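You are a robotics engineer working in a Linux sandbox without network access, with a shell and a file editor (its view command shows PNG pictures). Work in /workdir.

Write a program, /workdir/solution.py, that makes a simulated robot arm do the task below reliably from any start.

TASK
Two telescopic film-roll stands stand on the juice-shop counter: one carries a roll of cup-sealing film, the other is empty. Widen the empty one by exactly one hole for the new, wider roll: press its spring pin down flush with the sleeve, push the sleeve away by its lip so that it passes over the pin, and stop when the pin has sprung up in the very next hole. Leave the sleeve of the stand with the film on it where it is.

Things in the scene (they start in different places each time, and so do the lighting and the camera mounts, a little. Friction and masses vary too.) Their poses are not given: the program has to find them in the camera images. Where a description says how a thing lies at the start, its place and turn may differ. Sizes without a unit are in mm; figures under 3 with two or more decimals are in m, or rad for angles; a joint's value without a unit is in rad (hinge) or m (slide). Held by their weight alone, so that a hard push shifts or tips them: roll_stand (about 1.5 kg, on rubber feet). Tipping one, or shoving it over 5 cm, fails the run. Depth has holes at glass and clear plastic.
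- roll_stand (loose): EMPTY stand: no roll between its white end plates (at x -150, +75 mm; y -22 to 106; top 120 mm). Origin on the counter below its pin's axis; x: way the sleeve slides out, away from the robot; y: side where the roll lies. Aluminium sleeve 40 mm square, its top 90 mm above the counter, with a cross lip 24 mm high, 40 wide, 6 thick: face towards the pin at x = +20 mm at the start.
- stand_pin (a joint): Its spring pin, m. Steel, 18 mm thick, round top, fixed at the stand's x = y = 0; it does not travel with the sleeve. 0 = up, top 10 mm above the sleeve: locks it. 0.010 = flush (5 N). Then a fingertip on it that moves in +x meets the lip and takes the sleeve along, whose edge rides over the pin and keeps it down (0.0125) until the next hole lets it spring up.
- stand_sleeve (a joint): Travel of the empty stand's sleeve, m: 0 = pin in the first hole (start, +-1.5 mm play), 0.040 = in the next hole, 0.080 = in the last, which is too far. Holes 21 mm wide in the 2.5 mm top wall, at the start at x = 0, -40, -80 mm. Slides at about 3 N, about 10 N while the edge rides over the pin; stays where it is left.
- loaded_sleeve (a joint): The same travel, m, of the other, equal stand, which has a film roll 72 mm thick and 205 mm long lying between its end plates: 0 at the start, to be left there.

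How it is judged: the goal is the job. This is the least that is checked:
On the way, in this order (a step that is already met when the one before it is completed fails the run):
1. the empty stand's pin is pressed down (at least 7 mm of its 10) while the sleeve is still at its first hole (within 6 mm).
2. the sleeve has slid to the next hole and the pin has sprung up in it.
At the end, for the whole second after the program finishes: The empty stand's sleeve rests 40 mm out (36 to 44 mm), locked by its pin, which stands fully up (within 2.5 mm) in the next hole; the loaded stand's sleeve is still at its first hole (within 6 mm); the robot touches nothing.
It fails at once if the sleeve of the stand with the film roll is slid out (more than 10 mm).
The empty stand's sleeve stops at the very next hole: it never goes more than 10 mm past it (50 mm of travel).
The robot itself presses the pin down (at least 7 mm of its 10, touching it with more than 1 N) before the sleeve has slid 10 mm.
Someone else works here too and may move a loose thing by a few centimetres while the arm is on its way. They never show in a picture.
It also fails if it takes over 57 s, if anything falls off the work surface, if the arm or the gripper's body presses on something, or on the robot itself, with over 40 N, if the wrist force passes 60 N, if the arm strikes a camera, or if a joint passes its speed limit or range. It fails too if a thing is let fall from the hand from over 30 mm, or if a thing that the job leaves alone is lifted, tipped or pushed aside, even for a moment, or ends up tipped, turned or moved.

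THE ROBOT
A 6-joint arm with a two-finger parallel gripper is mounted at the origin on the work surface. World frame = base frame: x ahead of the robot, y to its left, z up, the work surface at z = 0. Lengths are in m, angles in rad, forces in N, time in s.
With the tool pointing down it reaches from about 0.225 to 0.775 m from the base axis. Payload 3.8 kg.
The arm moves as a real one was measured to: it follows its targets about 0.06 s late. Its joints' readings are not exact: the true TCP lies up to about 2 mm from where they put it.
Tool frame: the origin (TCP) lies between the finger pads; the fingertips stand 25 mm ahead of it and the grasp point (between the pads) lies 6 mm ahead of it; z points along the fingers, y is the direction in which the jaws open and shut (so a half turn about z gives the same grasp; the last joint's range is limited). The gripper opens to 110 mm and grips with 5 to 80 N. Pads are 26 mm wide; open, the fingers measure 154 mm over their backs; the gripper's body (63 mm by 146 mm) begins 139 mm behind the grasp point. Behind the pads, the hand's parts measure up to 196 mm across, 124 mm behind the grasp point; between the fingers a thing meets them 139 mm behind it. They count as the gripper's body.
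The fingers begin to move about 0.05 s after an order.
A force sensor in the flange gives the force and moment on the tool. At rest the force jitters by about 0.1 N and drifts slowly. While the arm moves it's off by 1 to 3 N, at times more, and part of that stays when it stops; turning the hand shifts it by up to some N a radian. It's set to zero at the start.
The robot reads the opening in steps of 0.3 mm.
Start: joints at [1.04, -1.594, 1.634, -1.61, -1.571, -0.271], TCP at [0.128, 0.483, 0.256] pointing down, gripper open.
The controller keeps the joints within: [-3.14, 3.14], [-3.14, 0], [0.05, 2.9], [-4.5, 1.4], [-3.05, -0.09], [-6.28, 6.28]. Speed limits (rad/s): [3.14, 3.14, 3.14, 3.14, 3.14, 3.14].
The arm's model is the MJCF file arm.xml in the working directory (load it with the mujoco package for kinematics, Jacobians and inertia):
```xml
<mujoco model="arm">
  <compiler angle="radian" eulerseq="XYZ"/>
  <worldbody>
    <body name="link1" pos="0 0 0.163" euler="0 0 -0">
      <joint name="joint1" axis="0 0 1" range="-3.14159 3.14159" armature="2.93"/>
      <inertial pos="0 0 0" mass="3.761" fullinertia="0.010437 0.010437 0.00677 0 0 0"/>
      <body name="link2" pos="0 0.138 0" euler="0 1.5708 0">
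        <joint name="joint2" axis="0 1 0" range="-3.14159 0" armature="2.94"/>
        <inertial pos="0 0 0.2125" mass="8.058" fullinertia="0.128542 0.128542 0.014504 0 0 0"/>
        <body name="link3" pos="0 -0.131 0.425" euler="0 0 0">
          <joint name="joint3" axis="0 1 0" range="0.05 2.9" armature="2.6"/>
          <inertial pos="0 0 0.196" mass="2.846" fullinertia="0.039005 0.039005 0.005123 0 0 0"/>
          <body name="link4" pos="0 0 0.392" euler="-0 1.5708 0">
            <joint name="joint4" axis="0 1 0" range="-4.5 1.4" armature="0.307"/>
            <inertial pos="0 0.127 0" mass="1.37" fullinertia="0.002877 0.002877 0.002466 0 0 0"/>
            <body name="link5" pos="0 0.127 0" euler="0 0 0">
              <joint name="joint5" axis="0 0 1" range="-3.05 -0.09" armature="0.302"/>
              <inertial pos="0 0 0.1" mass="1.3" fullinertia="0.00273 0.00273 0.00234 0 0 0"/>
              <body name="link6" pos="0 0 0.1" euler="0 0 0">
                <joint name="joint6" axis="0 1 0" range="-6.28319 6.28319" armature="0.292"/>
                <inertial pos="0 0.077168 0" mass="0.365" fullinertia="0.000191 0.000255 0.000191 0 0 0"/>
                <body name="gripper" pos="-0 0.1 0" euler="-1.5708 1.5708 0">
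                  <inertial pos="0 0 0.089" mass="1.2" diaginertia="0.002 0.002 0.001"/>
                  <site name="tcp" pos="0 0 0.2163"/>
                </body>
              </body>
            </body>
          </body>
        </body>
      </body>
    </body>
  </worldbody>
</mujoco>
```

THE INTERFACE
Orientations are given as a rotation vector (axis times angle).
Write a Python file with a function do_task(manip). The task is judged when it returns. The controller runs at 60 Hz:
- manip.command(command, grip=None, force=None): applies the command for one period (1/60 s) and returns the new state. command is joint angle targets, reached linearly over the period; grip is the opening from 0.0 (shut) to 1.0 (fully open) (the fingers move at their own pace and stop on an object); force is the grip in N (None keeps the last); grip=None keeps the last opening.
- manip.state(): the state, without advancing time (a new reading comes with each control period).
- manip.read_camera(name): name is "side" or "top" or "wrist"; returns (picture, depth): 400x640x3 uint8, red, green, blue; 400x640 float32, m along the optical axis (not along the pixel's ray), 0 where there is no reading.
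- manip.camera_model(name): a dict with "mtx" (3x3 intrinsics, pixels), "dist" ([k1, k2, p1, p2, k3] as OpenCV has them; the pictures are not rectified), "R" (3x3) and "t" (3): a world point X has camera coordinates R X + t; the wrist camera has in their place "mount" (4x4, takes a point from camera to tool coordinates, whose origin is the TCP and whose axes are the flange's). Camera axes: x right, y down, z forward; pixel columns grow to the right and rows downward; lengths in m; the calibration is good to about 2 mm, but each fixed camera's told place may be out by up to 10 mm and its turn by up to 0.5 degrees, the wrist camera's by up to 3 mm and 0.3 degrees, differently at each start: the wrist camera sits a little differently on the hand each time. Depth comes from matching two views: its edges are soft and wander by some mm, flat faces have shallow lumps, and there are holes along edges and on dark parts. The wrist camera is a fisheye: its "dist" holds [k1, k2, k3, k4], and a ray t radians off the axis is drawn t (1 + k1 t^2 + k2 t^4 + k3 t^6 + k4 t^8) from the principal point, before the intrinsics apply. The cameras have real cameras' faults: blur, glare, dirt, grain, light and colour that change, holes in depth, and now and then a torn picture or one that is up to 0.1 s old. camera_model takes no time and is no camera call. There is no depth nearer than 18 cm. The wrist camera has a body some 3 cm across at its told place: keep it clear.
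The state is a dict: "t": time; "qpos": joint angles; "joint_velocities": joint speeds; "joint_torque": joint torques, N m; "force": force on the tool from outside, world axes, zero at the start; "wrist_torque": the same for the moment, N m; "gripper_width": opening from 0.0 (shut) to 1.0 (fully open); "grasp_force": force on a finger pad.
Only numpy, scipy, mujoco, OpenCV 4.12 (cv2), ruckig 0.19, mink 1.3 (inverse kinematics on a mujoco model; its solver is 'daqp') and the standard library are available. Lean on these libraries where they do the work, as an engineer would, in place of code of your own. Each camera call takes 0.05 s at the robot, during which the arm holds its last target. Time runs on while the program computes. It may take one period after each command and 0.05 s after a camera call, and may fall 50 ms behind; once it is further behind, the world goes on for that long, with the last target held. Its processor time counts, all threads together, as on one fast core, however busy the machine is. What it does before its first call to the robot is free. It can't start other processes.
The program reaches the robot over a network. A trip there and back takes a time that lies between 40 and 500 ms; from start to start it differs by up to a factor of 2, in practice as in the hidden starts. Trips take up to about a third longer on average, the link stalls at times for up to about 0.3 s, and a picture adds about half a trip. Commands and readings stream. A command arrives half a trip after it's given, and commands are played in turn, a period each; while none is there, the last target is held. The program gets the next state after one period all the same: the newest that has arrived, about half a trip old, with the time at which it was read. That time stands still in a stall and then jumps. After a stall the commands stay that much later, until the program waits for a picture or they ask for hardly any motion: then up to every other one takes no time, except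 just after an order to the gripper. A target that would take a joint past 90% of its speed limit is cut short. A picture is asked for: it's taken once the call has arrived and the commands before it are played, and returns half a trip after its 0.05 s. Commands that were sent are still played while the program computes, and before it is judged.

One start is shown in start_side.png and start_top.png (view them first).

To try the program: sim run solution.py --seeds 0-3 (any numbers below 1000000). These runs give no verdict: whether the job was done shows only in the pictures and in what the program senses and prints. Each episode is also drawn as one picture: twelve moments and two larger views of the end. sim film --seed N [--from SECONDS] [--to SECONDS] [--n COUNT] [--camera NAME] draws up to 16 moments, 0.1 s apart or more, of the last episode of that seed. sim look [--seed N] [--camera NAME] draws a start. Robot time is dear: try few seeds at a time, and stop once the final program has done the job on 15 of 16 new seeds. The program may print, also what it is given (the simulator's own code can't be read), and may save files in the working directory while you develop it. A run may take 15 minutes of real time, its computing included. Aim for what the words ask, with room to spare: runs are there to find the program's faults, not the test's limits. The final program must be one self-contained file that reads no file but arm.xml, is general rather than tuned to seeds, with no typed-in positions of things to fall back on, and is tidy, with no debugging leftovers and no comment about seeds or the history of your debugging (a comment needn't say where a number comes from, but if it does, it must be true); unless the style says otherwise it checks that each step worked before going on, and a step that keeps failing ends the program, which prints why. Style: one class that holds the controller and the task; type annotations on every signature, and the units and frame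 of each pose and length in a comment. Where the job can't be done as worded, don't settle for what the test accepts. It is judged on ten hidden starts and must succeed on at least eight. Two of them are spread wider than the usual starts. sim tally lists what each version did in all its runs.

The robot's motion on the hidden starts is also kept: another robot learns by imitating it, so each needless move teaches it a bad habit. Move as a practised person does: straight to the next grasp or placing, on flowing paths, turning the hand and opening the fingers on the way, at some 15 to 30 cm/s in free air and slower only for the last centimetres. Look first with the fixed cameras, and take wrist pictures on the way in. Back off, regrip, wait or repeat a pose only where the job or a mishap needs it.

View /workdir/start_side.png

View /workdir/start_top.png

```bash
cd /workdir; ls -la; cat arm.xml | head -50; sim --help; sim run --help; sim look --help; sim film --help; nproc
```

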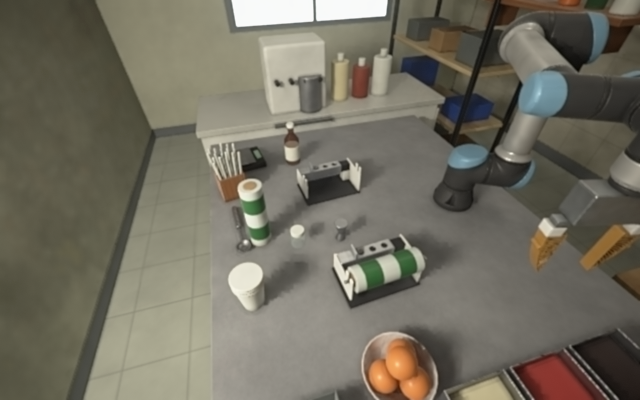

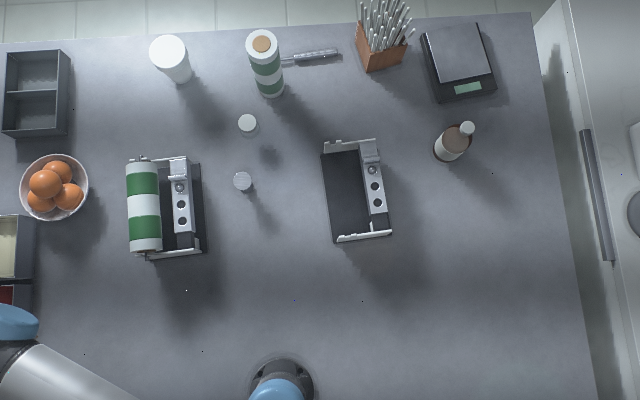

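```text
total 584
drwxr-xr-x  3 agent agent   4096 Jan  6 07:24 .
drwxr-xr-x 23 root  root    4096 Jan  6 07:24 ..
-rw-r--r--  1 agent agent   1907 Jan  1  1970 arm.xml
drwxr-xr-x  2 agent agent   4096 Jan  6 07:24 pics
-rw-r--r--  1 agent agent 262409 Jan  1  1970 start_side.png
-rw-r--r--  1 agent agent 315347 Jan  1  1970 start_top.png
<mujoco model="arm">
  <compiler angle="radian" eulerseq="XYZ"/>
  <worldbody>
    <body name="link1" pos="0 0 0.163" euler="0 0 -0">
      <joint name="joint1" axis="0 0 1" range="-3.14159 3.14159" armature="2.93"/>
      <inertial pos="0 0 0" mass="3.761" fullinertia="0.010437 0.010437 0.00677 0 0 0"/>
      <body name="link2" pos="0 0.138 0" euler="0 1.5708 0">
        <joint name="joint2" axis="0 1 0" range="-3.14159 0" armature="2.94"/>
        <inertial pos="0 0 0.2125" mass="8.058" fullinertia="0.128542 0.128542 0.014504 0 0 0"/>
        <body name="link3" pos="0 -0.131 0.425" euler="0 0 0">
          <joint name="joint3" axis="0 1 0" range="0.05 2.9" armature="2.6"/>
          <inertial pos="0 0 0.196" mass="2.846" fullinertia="0.039005 0.039005 0.005123 0 0 0"/>
          <body name="link4" pos="0 0 0.392" euler="-0 1.5708 0">
            <joint name="joint4" axis="0 1 0" range="-4.5 1.4" armature="0.307"/>
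            <inertial pos="0 0.127 0" mass="1.37" fullinertia="0.002877 0.002877 0.002466 0 0 0"/>
            <body name="link5" pos="0 0.127 0" euler="0 0 0">
              <joint name="joint5" axis="0 0 1" range="-3.05 -0.09" armature="0.302"/>
              <inertial pos="0 0 0.1" mass="1.3" fullinertia="0.00273 0.00273 0.00234 0 0 0"/>
              <body name="link6" pos="0 0 0.1" euler="0 0 0">
                <joint name="joint6" axis="0 1 0" range="-6.28319 6.28319" armature="0.292"/>
                <inertial pos="0 0.077168 0" mass="0.365" fullinertia="0.000191 0.000255 0.000191 0 0 0"/>
                <body name="gripper" pos="-0 0.1 0" euler="-1.5708 1.5708 0">
                  <inertial pos="0 0 0.089" mass="1.2" diaginertia="0.002 0.002 0.001"/>
                  <site name="tcp" pos="0 0 0.2163"/>
                </body>
              </body>
            </body>
          </body>
        </body>
      </body>
    </body>
  </worldbody>
</mujoco>usage: sim [-h] {run,look,film,tally} ...

positional arguments:
  {run,look,film,tally}

options:
  -h, --help            show this help message and exit
usage: sim run [-h] [--seeds SEEDS] [--film] program

positional arguments:
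  program

options:
  -h, --help     show this help message and exit
  --seeds SEEDS
  --film
usage: sim look [-h] [--seed SEED] [--camera CAMERA]

options:
  -h, --help       show this help message and exit
  --seed SEED
  --camera CAMERA
usage: sim film [-h] [--seed SEED] [--from START] [--to STOP] [--n N]
                [--camera CAMERA]

options:
  -h, --help       show this help message and exit
  --seed SEED
  --from START
  --to STOP
  --n N
  --camera CAMERA
4
```

```bash
cd /workdir; for s in 1 2 3 4 5 6; do sim look --seed $s --camera top; done; sim look --seed 1 --camera wrist; sim look --seed 1; ls pics; sim tally; python -c "import matplotlib; print(matplotlib.__version__)"; pip list 2>/dev/null
```

```text
picture: /workdir/pics/look_1.png
picture: /workdir/pics/look_2.png
picture: /workdir/pics/look_3.png
picture: /workdir/pics/look_4.png
picture: /workdir/pics/look_5.png
picture: /workdir/pics/look_6.png
picture: /workdir/pics/look_7.png
picture: /workdir/pics/look_8.png
look_1.png
look_2.png
look_3.png
look_4.png
look_5.png
look_6.png
look_7.png
look_8.png
no runs yet
Traceback (most recent call last):
  File "<string>", line 1, in <module>
    import matplotlib; print(matplotlib.__version__)
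    ^^^^^^^^^^^^^^^^^
ModuleNotFoundError: No module named 'matplotlib'
```

```bash
cd /workdir; python -c "
import cv2,numpy as np
im=[cv2.imread(f'pics/look_{i}.png') for i in range(1,9)]
print([i.shape for i in im])
im=[cv2.resize(i,(640,400)) for i in im]
cv2.imwrite('m.png',np.vstack([np.hstack(im[i:i+2]) for i in range(0,8,2)]))"
```

View /workdir/m.png

```text
[(400, 640, 3), (400, 640, 3), (400, 640, 3), (400, 640, 3), (400, 640, 3), (400, 640, 3), (400, 640, 3), (400, 640, 3)]
```

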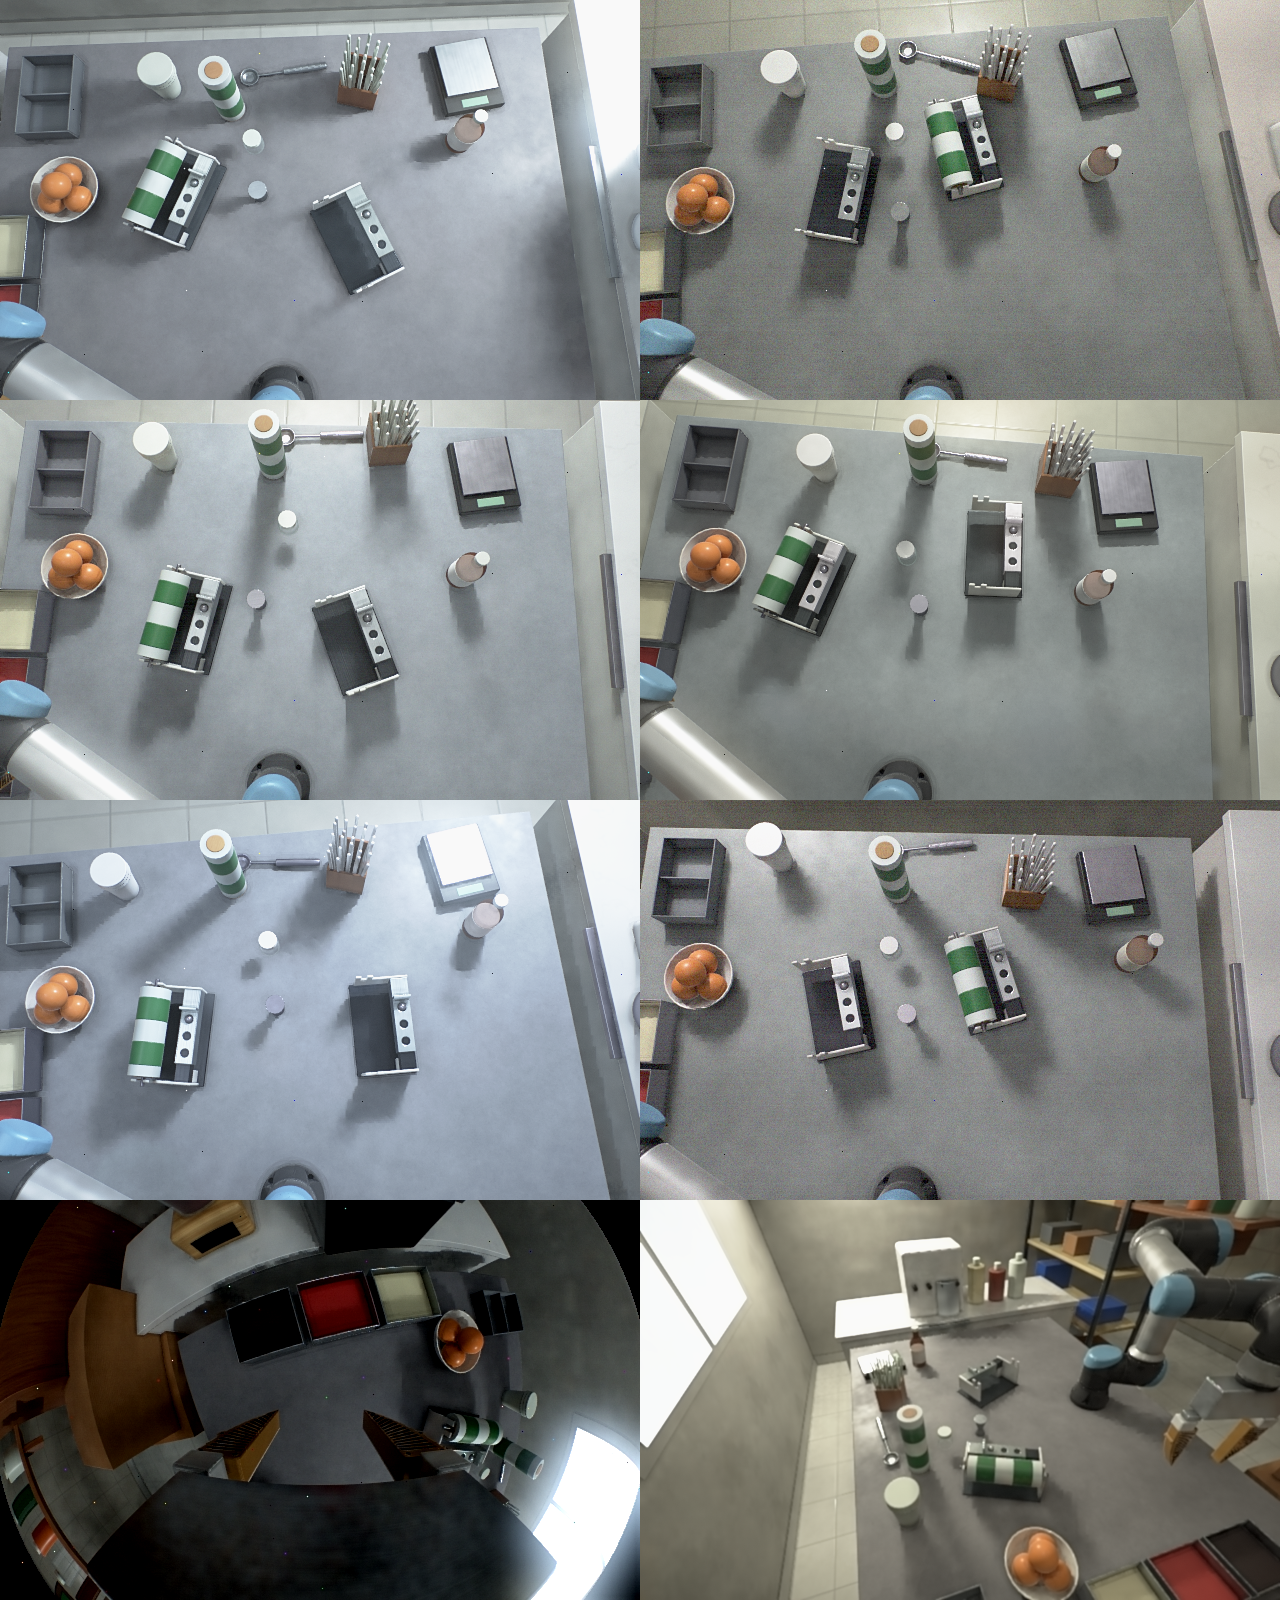

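```bash
cd /workdir; mkdir -p data; cat > grab.py <<'E'
import numpy as np, pickle, glob, time
def do_task(manip):
    d={'state':manip.state()}
    for c in ['top','side','wrist']:
        t=manip.state()['t']
        d[c]=manip.read_camera(c); d[c+'_m']=manip.camera_model(c)
        print(c,t,manip.state()['t'])
    n=len(glob.glob('data/g*.pkl'))
    if n==0: print(d['state'],[d[c+'_m'] for c in ['top','side','wrist']])
    pickle.dump(d,open(f'data/g{time.time_ns()}.pkl','wb'))
E
sim run grab.py --seeds 0-5; ls data
```

```text
seed 0: ran (2.51 s)
  peaks (forces smoothed over 0.04 s; joint_speed as a share of its limit): {'wrist_N': 0.03, 'joint_speed': 0.0}
  printed:
    top 0.0 0.2667
    side 0.2667 0.7
    wrist 0.7 1.0833
seed 1: ran (2.18 s)
  peaks (forces smoothed over 0.04 s; joint_speed as a share of its limit): {'wrist_N': 0.03, 'joint_speed': 0.0}
  printed:
    top 0.0 0.2
    side 0.2 0.4833
    wrist 0.4833 0.7917
    {'t': 0.0, 'qpos': array([ 1.039704, -1.594296,  1.6338  , -1.610304, -1.5708  , -0.271296]), 'joint_velocities': array([-1.55153619e-05,  2.79930640e-04, -4.09402943e-04, -4.41492183e-04,
            1.33155146e-03,  2.24063132e-04]), 'joint_torque': array([ 5.29985031e-03, -2.35089020e+01, -2.45669364e+01, -2.81807274e+00,
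            4.15416424e-03,  4.93246970e-03]), 'force': array([0., 0., 0.]), 'wrist_torque': array([0.0128675 , 0.00857784, 0.00484862]), 'grasp_force': 0.0, 'gripper_width': 1.000579185520362} [{'mtx': array([[489.59,   0.  , 316.41],
           [  0.  , 489.59, 177.19],
           [  0.  ,   0.  ,   1.  ]]), 'dist': array([0., 0., 0., 0., 0.]), 'R': array([[-0.03782202, -0.99920771, -0.01238706],
           [-0.97396099,  0.03963367, -0.22322447],
           [ 0.22353856,  0.00362171, -0.97468836]]), 't': array([-0.06933623,  0.51914547,  1.16611137])}, {'mtx': array([[291.41111111,   0.        , 320.62222222],
           [  0.        , 291.23333333, 203.58888889],
           [  0.        ,   0.        ,   1.        ]]), 'dist': array([0., 0., 0., 0., 0.]), 'R': array([[-0.95538936,  0.29493399, -0.01565587],
           [ 0.20515894,  0.6245786 , -0.7535326 ],
           [-0.21246406, -0.72312897, -0.6572241 ]]), 't': array([ 0.5299831 , -0.02096268,  1.21601425])}, {'mtx': array([[178.96      ,   0.        , 319.99333333],
           [  0.        , 178.96      , 200.85333333],
           [  0.        ,   0.        ,   1.        ]]), 'dist': array([ 0.07109, -0.02798,  0.00305, -0.00044]), 'mount': array([[ 5.49567939e-04,  9.76320287e-01,  2.16329368e-01,
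            -7.09624780e-02],
           [-9.99999845e-01,  5.18428159e-04,  2.00693629e-04,
             2.70952112e-03],
           [ 8.37900250e-05, -2.16329445e-01,  9.76320421e-01,
            -1.96388604e-01],
           [ 0.00000000e+00,  0.00000000e+00,  0.00000000e+00,
             1.00000000e+00]])}]
seed 2: ran (2.21 s)
  peaks (forces smoothed over 0.04 s; joint_speed as a share of its limit): {'wrist_N': 0.03, 'joint_speed': 0.0}
  printed:
    top 0.0 0.2583
    side 0.2583 0.5417
    wrist 0.5417 0.8167
seed 3: ran (2.66 s)
  peaks (forces smoothed over 0.04 s; joint_speed as a share of its limit): {'wrist_N': 0.03, 'joint_speed': 0.0}
  printed:
    top 0.0 0.3083
    side 0.3083 0.7417
    wrist 0.7417 1.2333
seed 4: ran (2.25 s)
  peaks (forces smoothed over 0.04 s; joint_speed as a share of its limit): {'wrist_N': 0.03, 'joint_speed': 0.0}
  printed:
    top 0.0 0.2417
    side 0.2417 0.525
    wrist 0.525 0.8667
seed 5: ran (2.77 s)
  peaks (forces smoothed over 0.04 s; joint_speed as a share of its limit): {'wrist_N': 0.03, 'joint_speed': 0.0}
  printed:
    top 0.0 0.4833
    side 0.4833 0.9083
    wrist 0.9083 1.325
6 run
g1799220378023369043.pkl
g1799220378107824569.pkl
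g1799220378355496444.pkl
g1799220381259420924.pkl
g1799220388124584777.pkl
g1799220388581096680.pkl
```

```bash
cd /workdir; cat > v1.py <<'E'
import pickle,glob,numpy as np,cv2
out=[]
for f in sorted(glob.glob('data/g*.pkl')):
    d=pickle.load(open(f,'rb')); row=[]
    for c in ['top','side']:
        im,z=d[c]; m=d[c+'_m']; K=m['mtx']
        v,u=np.mgrid[:400,:640]
        P=np.stack([(u-K[0,2])/K[0,0]*z,(v-K[1,2])/K[1,1]*z,z],-1)
        W=(P-m['t'])@m['R']
        print(c,(-m['R'].T@m['t']).round(3),m['dist'])
        h=cv2.applyColorMap(np.clip((W[...,2]+.02)/.16*255,0,255).astype(np.uint8),cv2.COLORMAP_TURBO); h[z==0]=0
        row.append(h)
    out.append(np.hstack(row))
cv2.imwrite('m.png',np.vstack(out[:4]))
E
python v1.py
```

View /workdir/m.png

```text
top [ 0.242 -0.094  1.252] [0. 0. 0. 0. 0.]
side [0.769 0.736 0.792] [0. 0. 0. 0. 0.]
top [ 0.257 -0.079  1.261] [0. 0. 0. 0. 0.]
side [0.766 0.743 0.814] [0. 0. 0. 0. 0.]
top [ 0.27  -0.096  1.261] [0. 0. 0. 0. 0.]
side [0.749 0.75  0.779] [0. 0. 0. 0. 0.]
top [ 0.265 -0.106  1.234] [0. 0. 0. 0. 0.]
side [0.769 0.722 0.777] [0. 0. 0. 0. 0.]
top [ 0.244 -0.108  1.253] [0. 0. 0. 0. 0.]
side [0.784 0.708 0.806] [0. 0. 0. 0. 0.]
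top [ 0.254 -0.084  1.242] [0. 0. 0. 0. 0.]
side [0.75  0.732 0.799] [0. 0. 0. 0. 0.]
```

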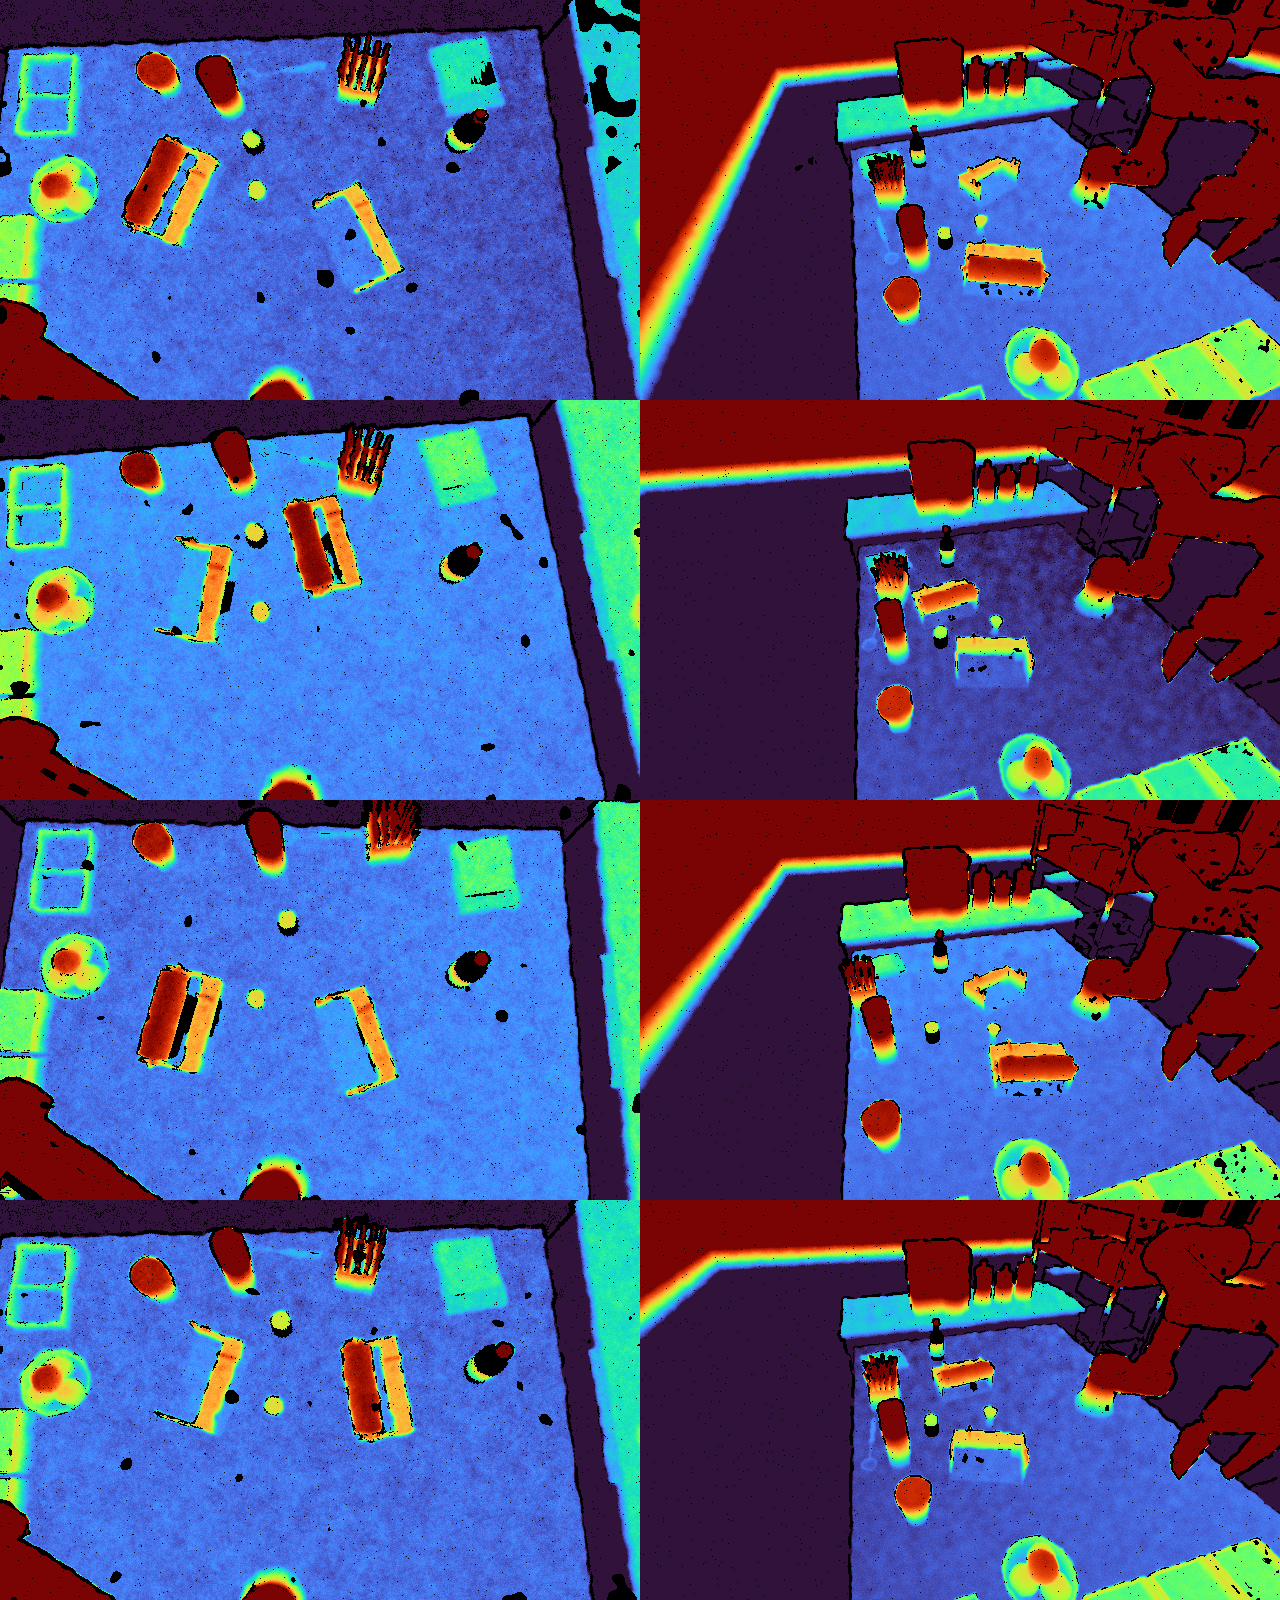

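```bash
cd /workdir; cat > v2.py <<'E'
import pickle,glob,numpy as np,cv2,time
CELL=.004; X0,Y0=.1,-.6; NX,NY=200,300
def cloud(d,c):
    im,z=d[c]; m=d[c+'_m']; K=m['mtx']
    v,u=np.mgrid[:400,:640]
    P=np.stack([(u-K[0,2])/K[0,0]*z,(v-K[1,2])/K[1,1]*z,z],-1)[z>0]
    W=(P-m['t'])@m['R']
    W=W[(W[:,0]>X0)&(W[:,0]<X0+NX*CELL)&(W[:,1]>Y0)&(W[:,1]<Y0+NY*CELL)]
    S=W[::11]; S=S[abs(S[:,2])<.04]; k=np.array([0,0,np.median(S[:,2])])
    A=np.c_[S[:,:2],np.ones(len(S))]
    for tol in(.015,.008,.005):
        ok=abs(A@k-S[:,2])<tol; k=np.linalg.lstsq(A[ok],S[ok,2],rcond=None)[0]
    W[:,2]-=W[:,:2]@k[:2]+k[2]
    return W
def tpl(yaw):
    g=np.arange(-50,51)*CELL; X,Y=np.meshgrid(g,g,indexing='ij')
    x=X*np.cos(yaw)+Y*np.sin(yaw); y=-X*np.sin(yaw)+Y*np.cos(yaw)
    box=lambda a,b,c,d:(x>a)&(x<b)&(y>c)&(y<d)
    bar=box(-.15,.075,-.018,.018); pl=box(-.156,-.144,.02,.106)|box(.069,.081,.02,.106)
    bay=box(-.135,.06,.03,.10); ring=box(-.18,.105,-.05,.11)&~box(-.16,.085,-.026,.2)
    return (bar/bar.sum()+.5*pl/pl.sum()-bay/bay.sum()-ring/ring.sum()).astype(np.float32)
yaws=np.radians(np.arange(-75,76,3)); T=[tpl(y) for y in yaws]
def find(d):
    W=cloud(d,'top'); i=((W[:,0]-X0)/CELL).astype(int); j=((W[:,1]-Y0)/CELL).astype(int)
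    H=np.zeros((NX,NY),np.float32); np.maximum.at(H,(i,j),W[:,2])
    O=(H>.06).astype(np.float32)
    S=np.array([cv2.filter2D(O,-1,t,borderType=cv2.BORDER_CONSTANT) for t in T])
    k,i,j=np.unravel_index(S.argmax(),S.shape); s=S.max()
    S[:,max(0,i-30):i+30,max(0,j-20):j+20]=0
    return np.array([X0+(i+.5)*CELL,Y0+(j+.5)*CELL,yaws[k]]),s,S.max(),H
if __name__=='__main__':
  out=[]
  for f in sorted(glob.glob('data/g*.pkl')):
    d=pickle.load(open(f,'rb')); t=time.time(); p,s,s2,H=find(d); print(p,s,s2,time.time()-t, 'tallest',H[90:,:240].max())
    h=cv2.applyColorMap(np.clip(H/.3*255,0,255).astype(np.uint8),cv2.COLORMAP_TURBO)
    cv2.circle(h,(int((p[1]-Y0)/CELL),int((p[0]-X0)/CELL)),2,(255,255,255),-1)
    out.append(cv2.resize(h[::-1,::-1],None,fx=2,fy=2))
  cv2.imwrite('m.png',np.vstack([np.hstack(out[i:i+2]) for i in (0,2,4)]))
E
python v2.py
python -c "
import mujoco,numpy as np
m=mujoco.MjModel.from_xml_path('arm.xml');d=mujoco.MjData(m);d.qpos[:]=[1.04, -1.594, 1.634, -1.61, -1.571, -0.271];mujoco.mj_forward(m,d);print(d.site_xpos,d.site_xmat.reshape(3,3).round(3))"
```

View /workdir/m.png

```text
[ 0.414      -0.21        0.36651914] 1.3498144 0.7977873 0.5438940525054932 tallest 0.24662398
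[ 0.546       0.138      -0.26179939] 1.2877421 0.7347645 0.5116641521453857 tallest 0.24890445
[ 0.402      -0.21        0.36651914] 1.3557161 0.8077392 0.50384521484375 tallest 0.24903151
[ 0.546       0.114      -0.36651914] 1.2947305 0.76000243 0.5184719562530518 tallest 0.2492598
[ 0.642 -0.226  0.   ] 1.3566715 0.7980126 0.5145604610443115 tallest 0.24744225
[ 0.414 -0.298  0.   ] 1.2824248 0.7805645 0.5244128704071045 tallest 0.24716616
[[0.12827465 0.48311173 0.25582811]] [[-0.257 -0.966 -0.   ]
 [-0.966  0.257 -0.001]
 [ 0.001  0.    -1.   ]]
```

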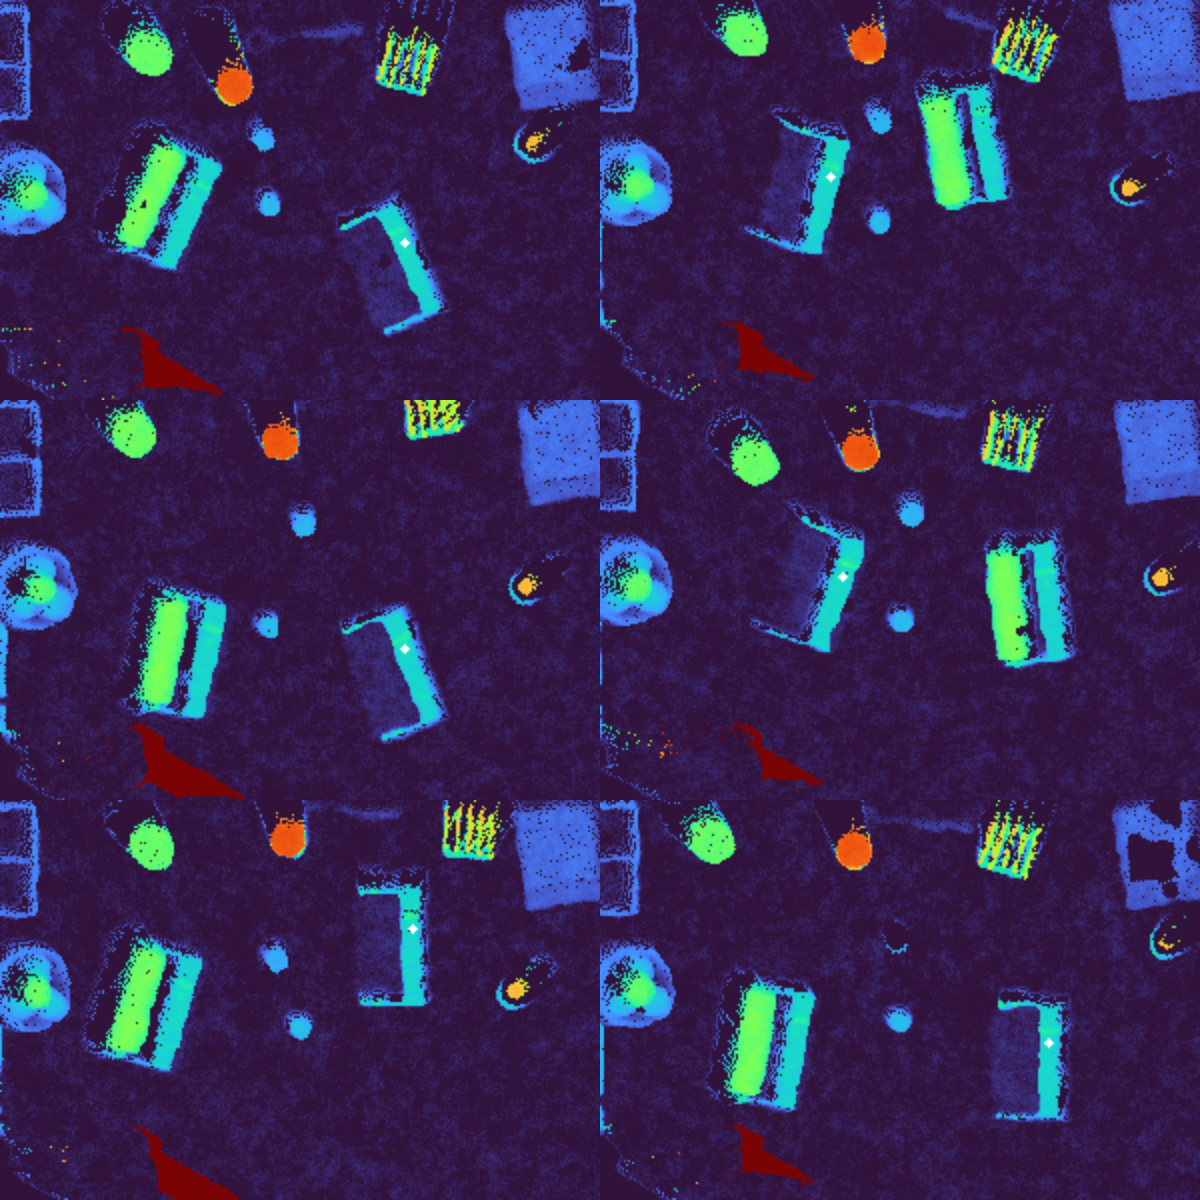

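```bash
cd /workdir; cat > lib.py <<'E'
import numpy as np, mujoco, pickle
from scipy.spatial.transform import Rotation as Rot
class Arm:
    def __init__(s,manip):
        s.m=mujoco.MjModel.from_xml_path('arm.xml'); s.d=mujoco.MjData(s.m); s.manip=manip
        s.st=manip.state(); s.q=s.st['qpos'].copy(); s.log=[]
        p,R=s.fk(s.q); s.x=np.r_[p+R[:,2]*.025,np.arctan2(R[1,0],R[0,0])]
    def fk(s,q):
        s.d.qpos[:]=q; mujoco.mj_kinematics(s.m,s.d); mujoco.mj_comPos(s.m,s.d)
        return s.d.site_xpos[0].copy(),s.d.site_xmat[0].reshape(3,3).copy()
    def ik(s,x):
        c,n=np.cos(x[3]),np.sin(x[3]); Rt=np.array([[c,n,0],[n,-c,0],[0,0,-1.]]); q=s.q.copy(); J=np.zeros((6,6))
        for _ in range(3):
            p,R=s.fk(q); mujoco.mj_jacSite(s.m,s.d,J[:3],J[3:],0)
            q+=np.linalg.solve(J,np.r_[x[:3]+[0,0,.025]-p,Rot.from_matrix(Rt@R.T).as_rotvec()])
        return q
    def step(s,x,grip=0.):
        s.x=np.array(x); s.q=s.ik(s.x); s.st=s.manip.command(s.q,grip=grip,force=40)
        p,R=s.fk(s.st['qpos']); s.log.append(np.r_[s.st['t'],s.x,p+R[:,2]*.025,s.st['force'],s.st['wrist_torque'],s.st['gripper_width']])
    def move(s,x,T):
        a=s.x.copy(); n=int(T*60)
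        for i in range(1,n+1):
            u=i/n; s.step(a+(np.array(x)-a)*(10*u**3-15*u**4+6*u**5))
    def hold(s,T):
        for _ in range(int(T*60)): s.step(s.x)
    def snap(s):
        im,z=s.manip.read_camera('wrist'); st=s.manip.state(); p,R=s.fk(st['qpos'])
        return dict(im=im,z=z,p=p,R=R,m=s.manip.camera_model('wrist'),x=s.x.copy(),t=st['t'])
E
cat > e1.py <<'E'
def do_task(manip):
    import time
    d={'top':manip.read_camera('top'),'top_m':manip.camera_model('top')}
    p=find(d)[0]; a=Arm(manip); S=[]
    a.move([p[0],p[1],.22,p[2]],3.5); a.hold(.2); S.append(a.snap())
    a.move([p[0],p[1],.17,p[2]],.7); a.hold(.2); S.append(a.snap())
    a.move([p[0],p[1],.135,p[2]],.7); a.hold(.2); S.append(a.snap())
    a.move([p[0],p[1],.135,p[2]-np.pi/2],1.5); a.hold(.2); S.append(a.snap())
    d['top2']=manip.read_camera('top'); d['side2']=manip.read_camera('side'); d['side_m']=manip.camera_model('side')
    print(p,find({'top':d['top2'],'top_m':d['top_m']})[:3])
    n=f'data/w{time.time_ns()}.pkl'; print(n)
    pickle.dump(dict(d=d,p=p,S=S,log=np.array(a.log)),open(n,'wb'))
E
(sed '/^if __name__/,$d' v2.py; cat lib.py e1.py) > exp.py; sim run exp.py --seeds 1-3
```

```text
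seed 1: ran (10.74 s, 0.26 s of it while the program computed)
  peaks (forces smoothed over 0.04 s; joint_speed as a share of its limit): {'wrist_N': 1.42, 'joint_speed': 0.81}
  printed:
    [ 0.414      -0.21        0.36651914] (array([ 0.534     ,  0.282     , -0.41887902]), np.float32(0.7826994), np.float32(0.60302615))
    data/w1799220788677316300.pkl
seed 2: ran (10.78 s, 0.23 s of it while the program computed)
  peaks (forces smoothed over 0.04 s; joint_speed as a share of its limit): {'wrist_N': 1.1, 'joint_speed': 0.62}
  printed:
    [ 0.546       0.138      -0.26179939] (array([ 0.542     ,  0.13      , -0.26179939]), np.float32(0.8264486), np.float32(0.80035126))
    data/w1799220789462016381.pkl
seed 3: ran (11.84 s, 0.2 s of it while the program computed)
  peaks (forces smoothed over 0.04 s; joint_speed as a share of its limit): {'wrist_N': 2.91, 'joint_speed': 0.82}
  printed:
    [ 0.402      -0.21        0.36651914] (array([ 0.438     ,  0.258     , -0.20943951]), np.float32(0.76508653), np.float32(0.6113662))
    data/w1799220789865324137.pkl
seed 1 drawn, picture: /workdir/pics/film_9_1.png
seed 2 drawn, picture: /workdir/pics/film_9_2.png
seed 3 drawn, picture: /workdir/pics/film_9_3.png
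3 run
```

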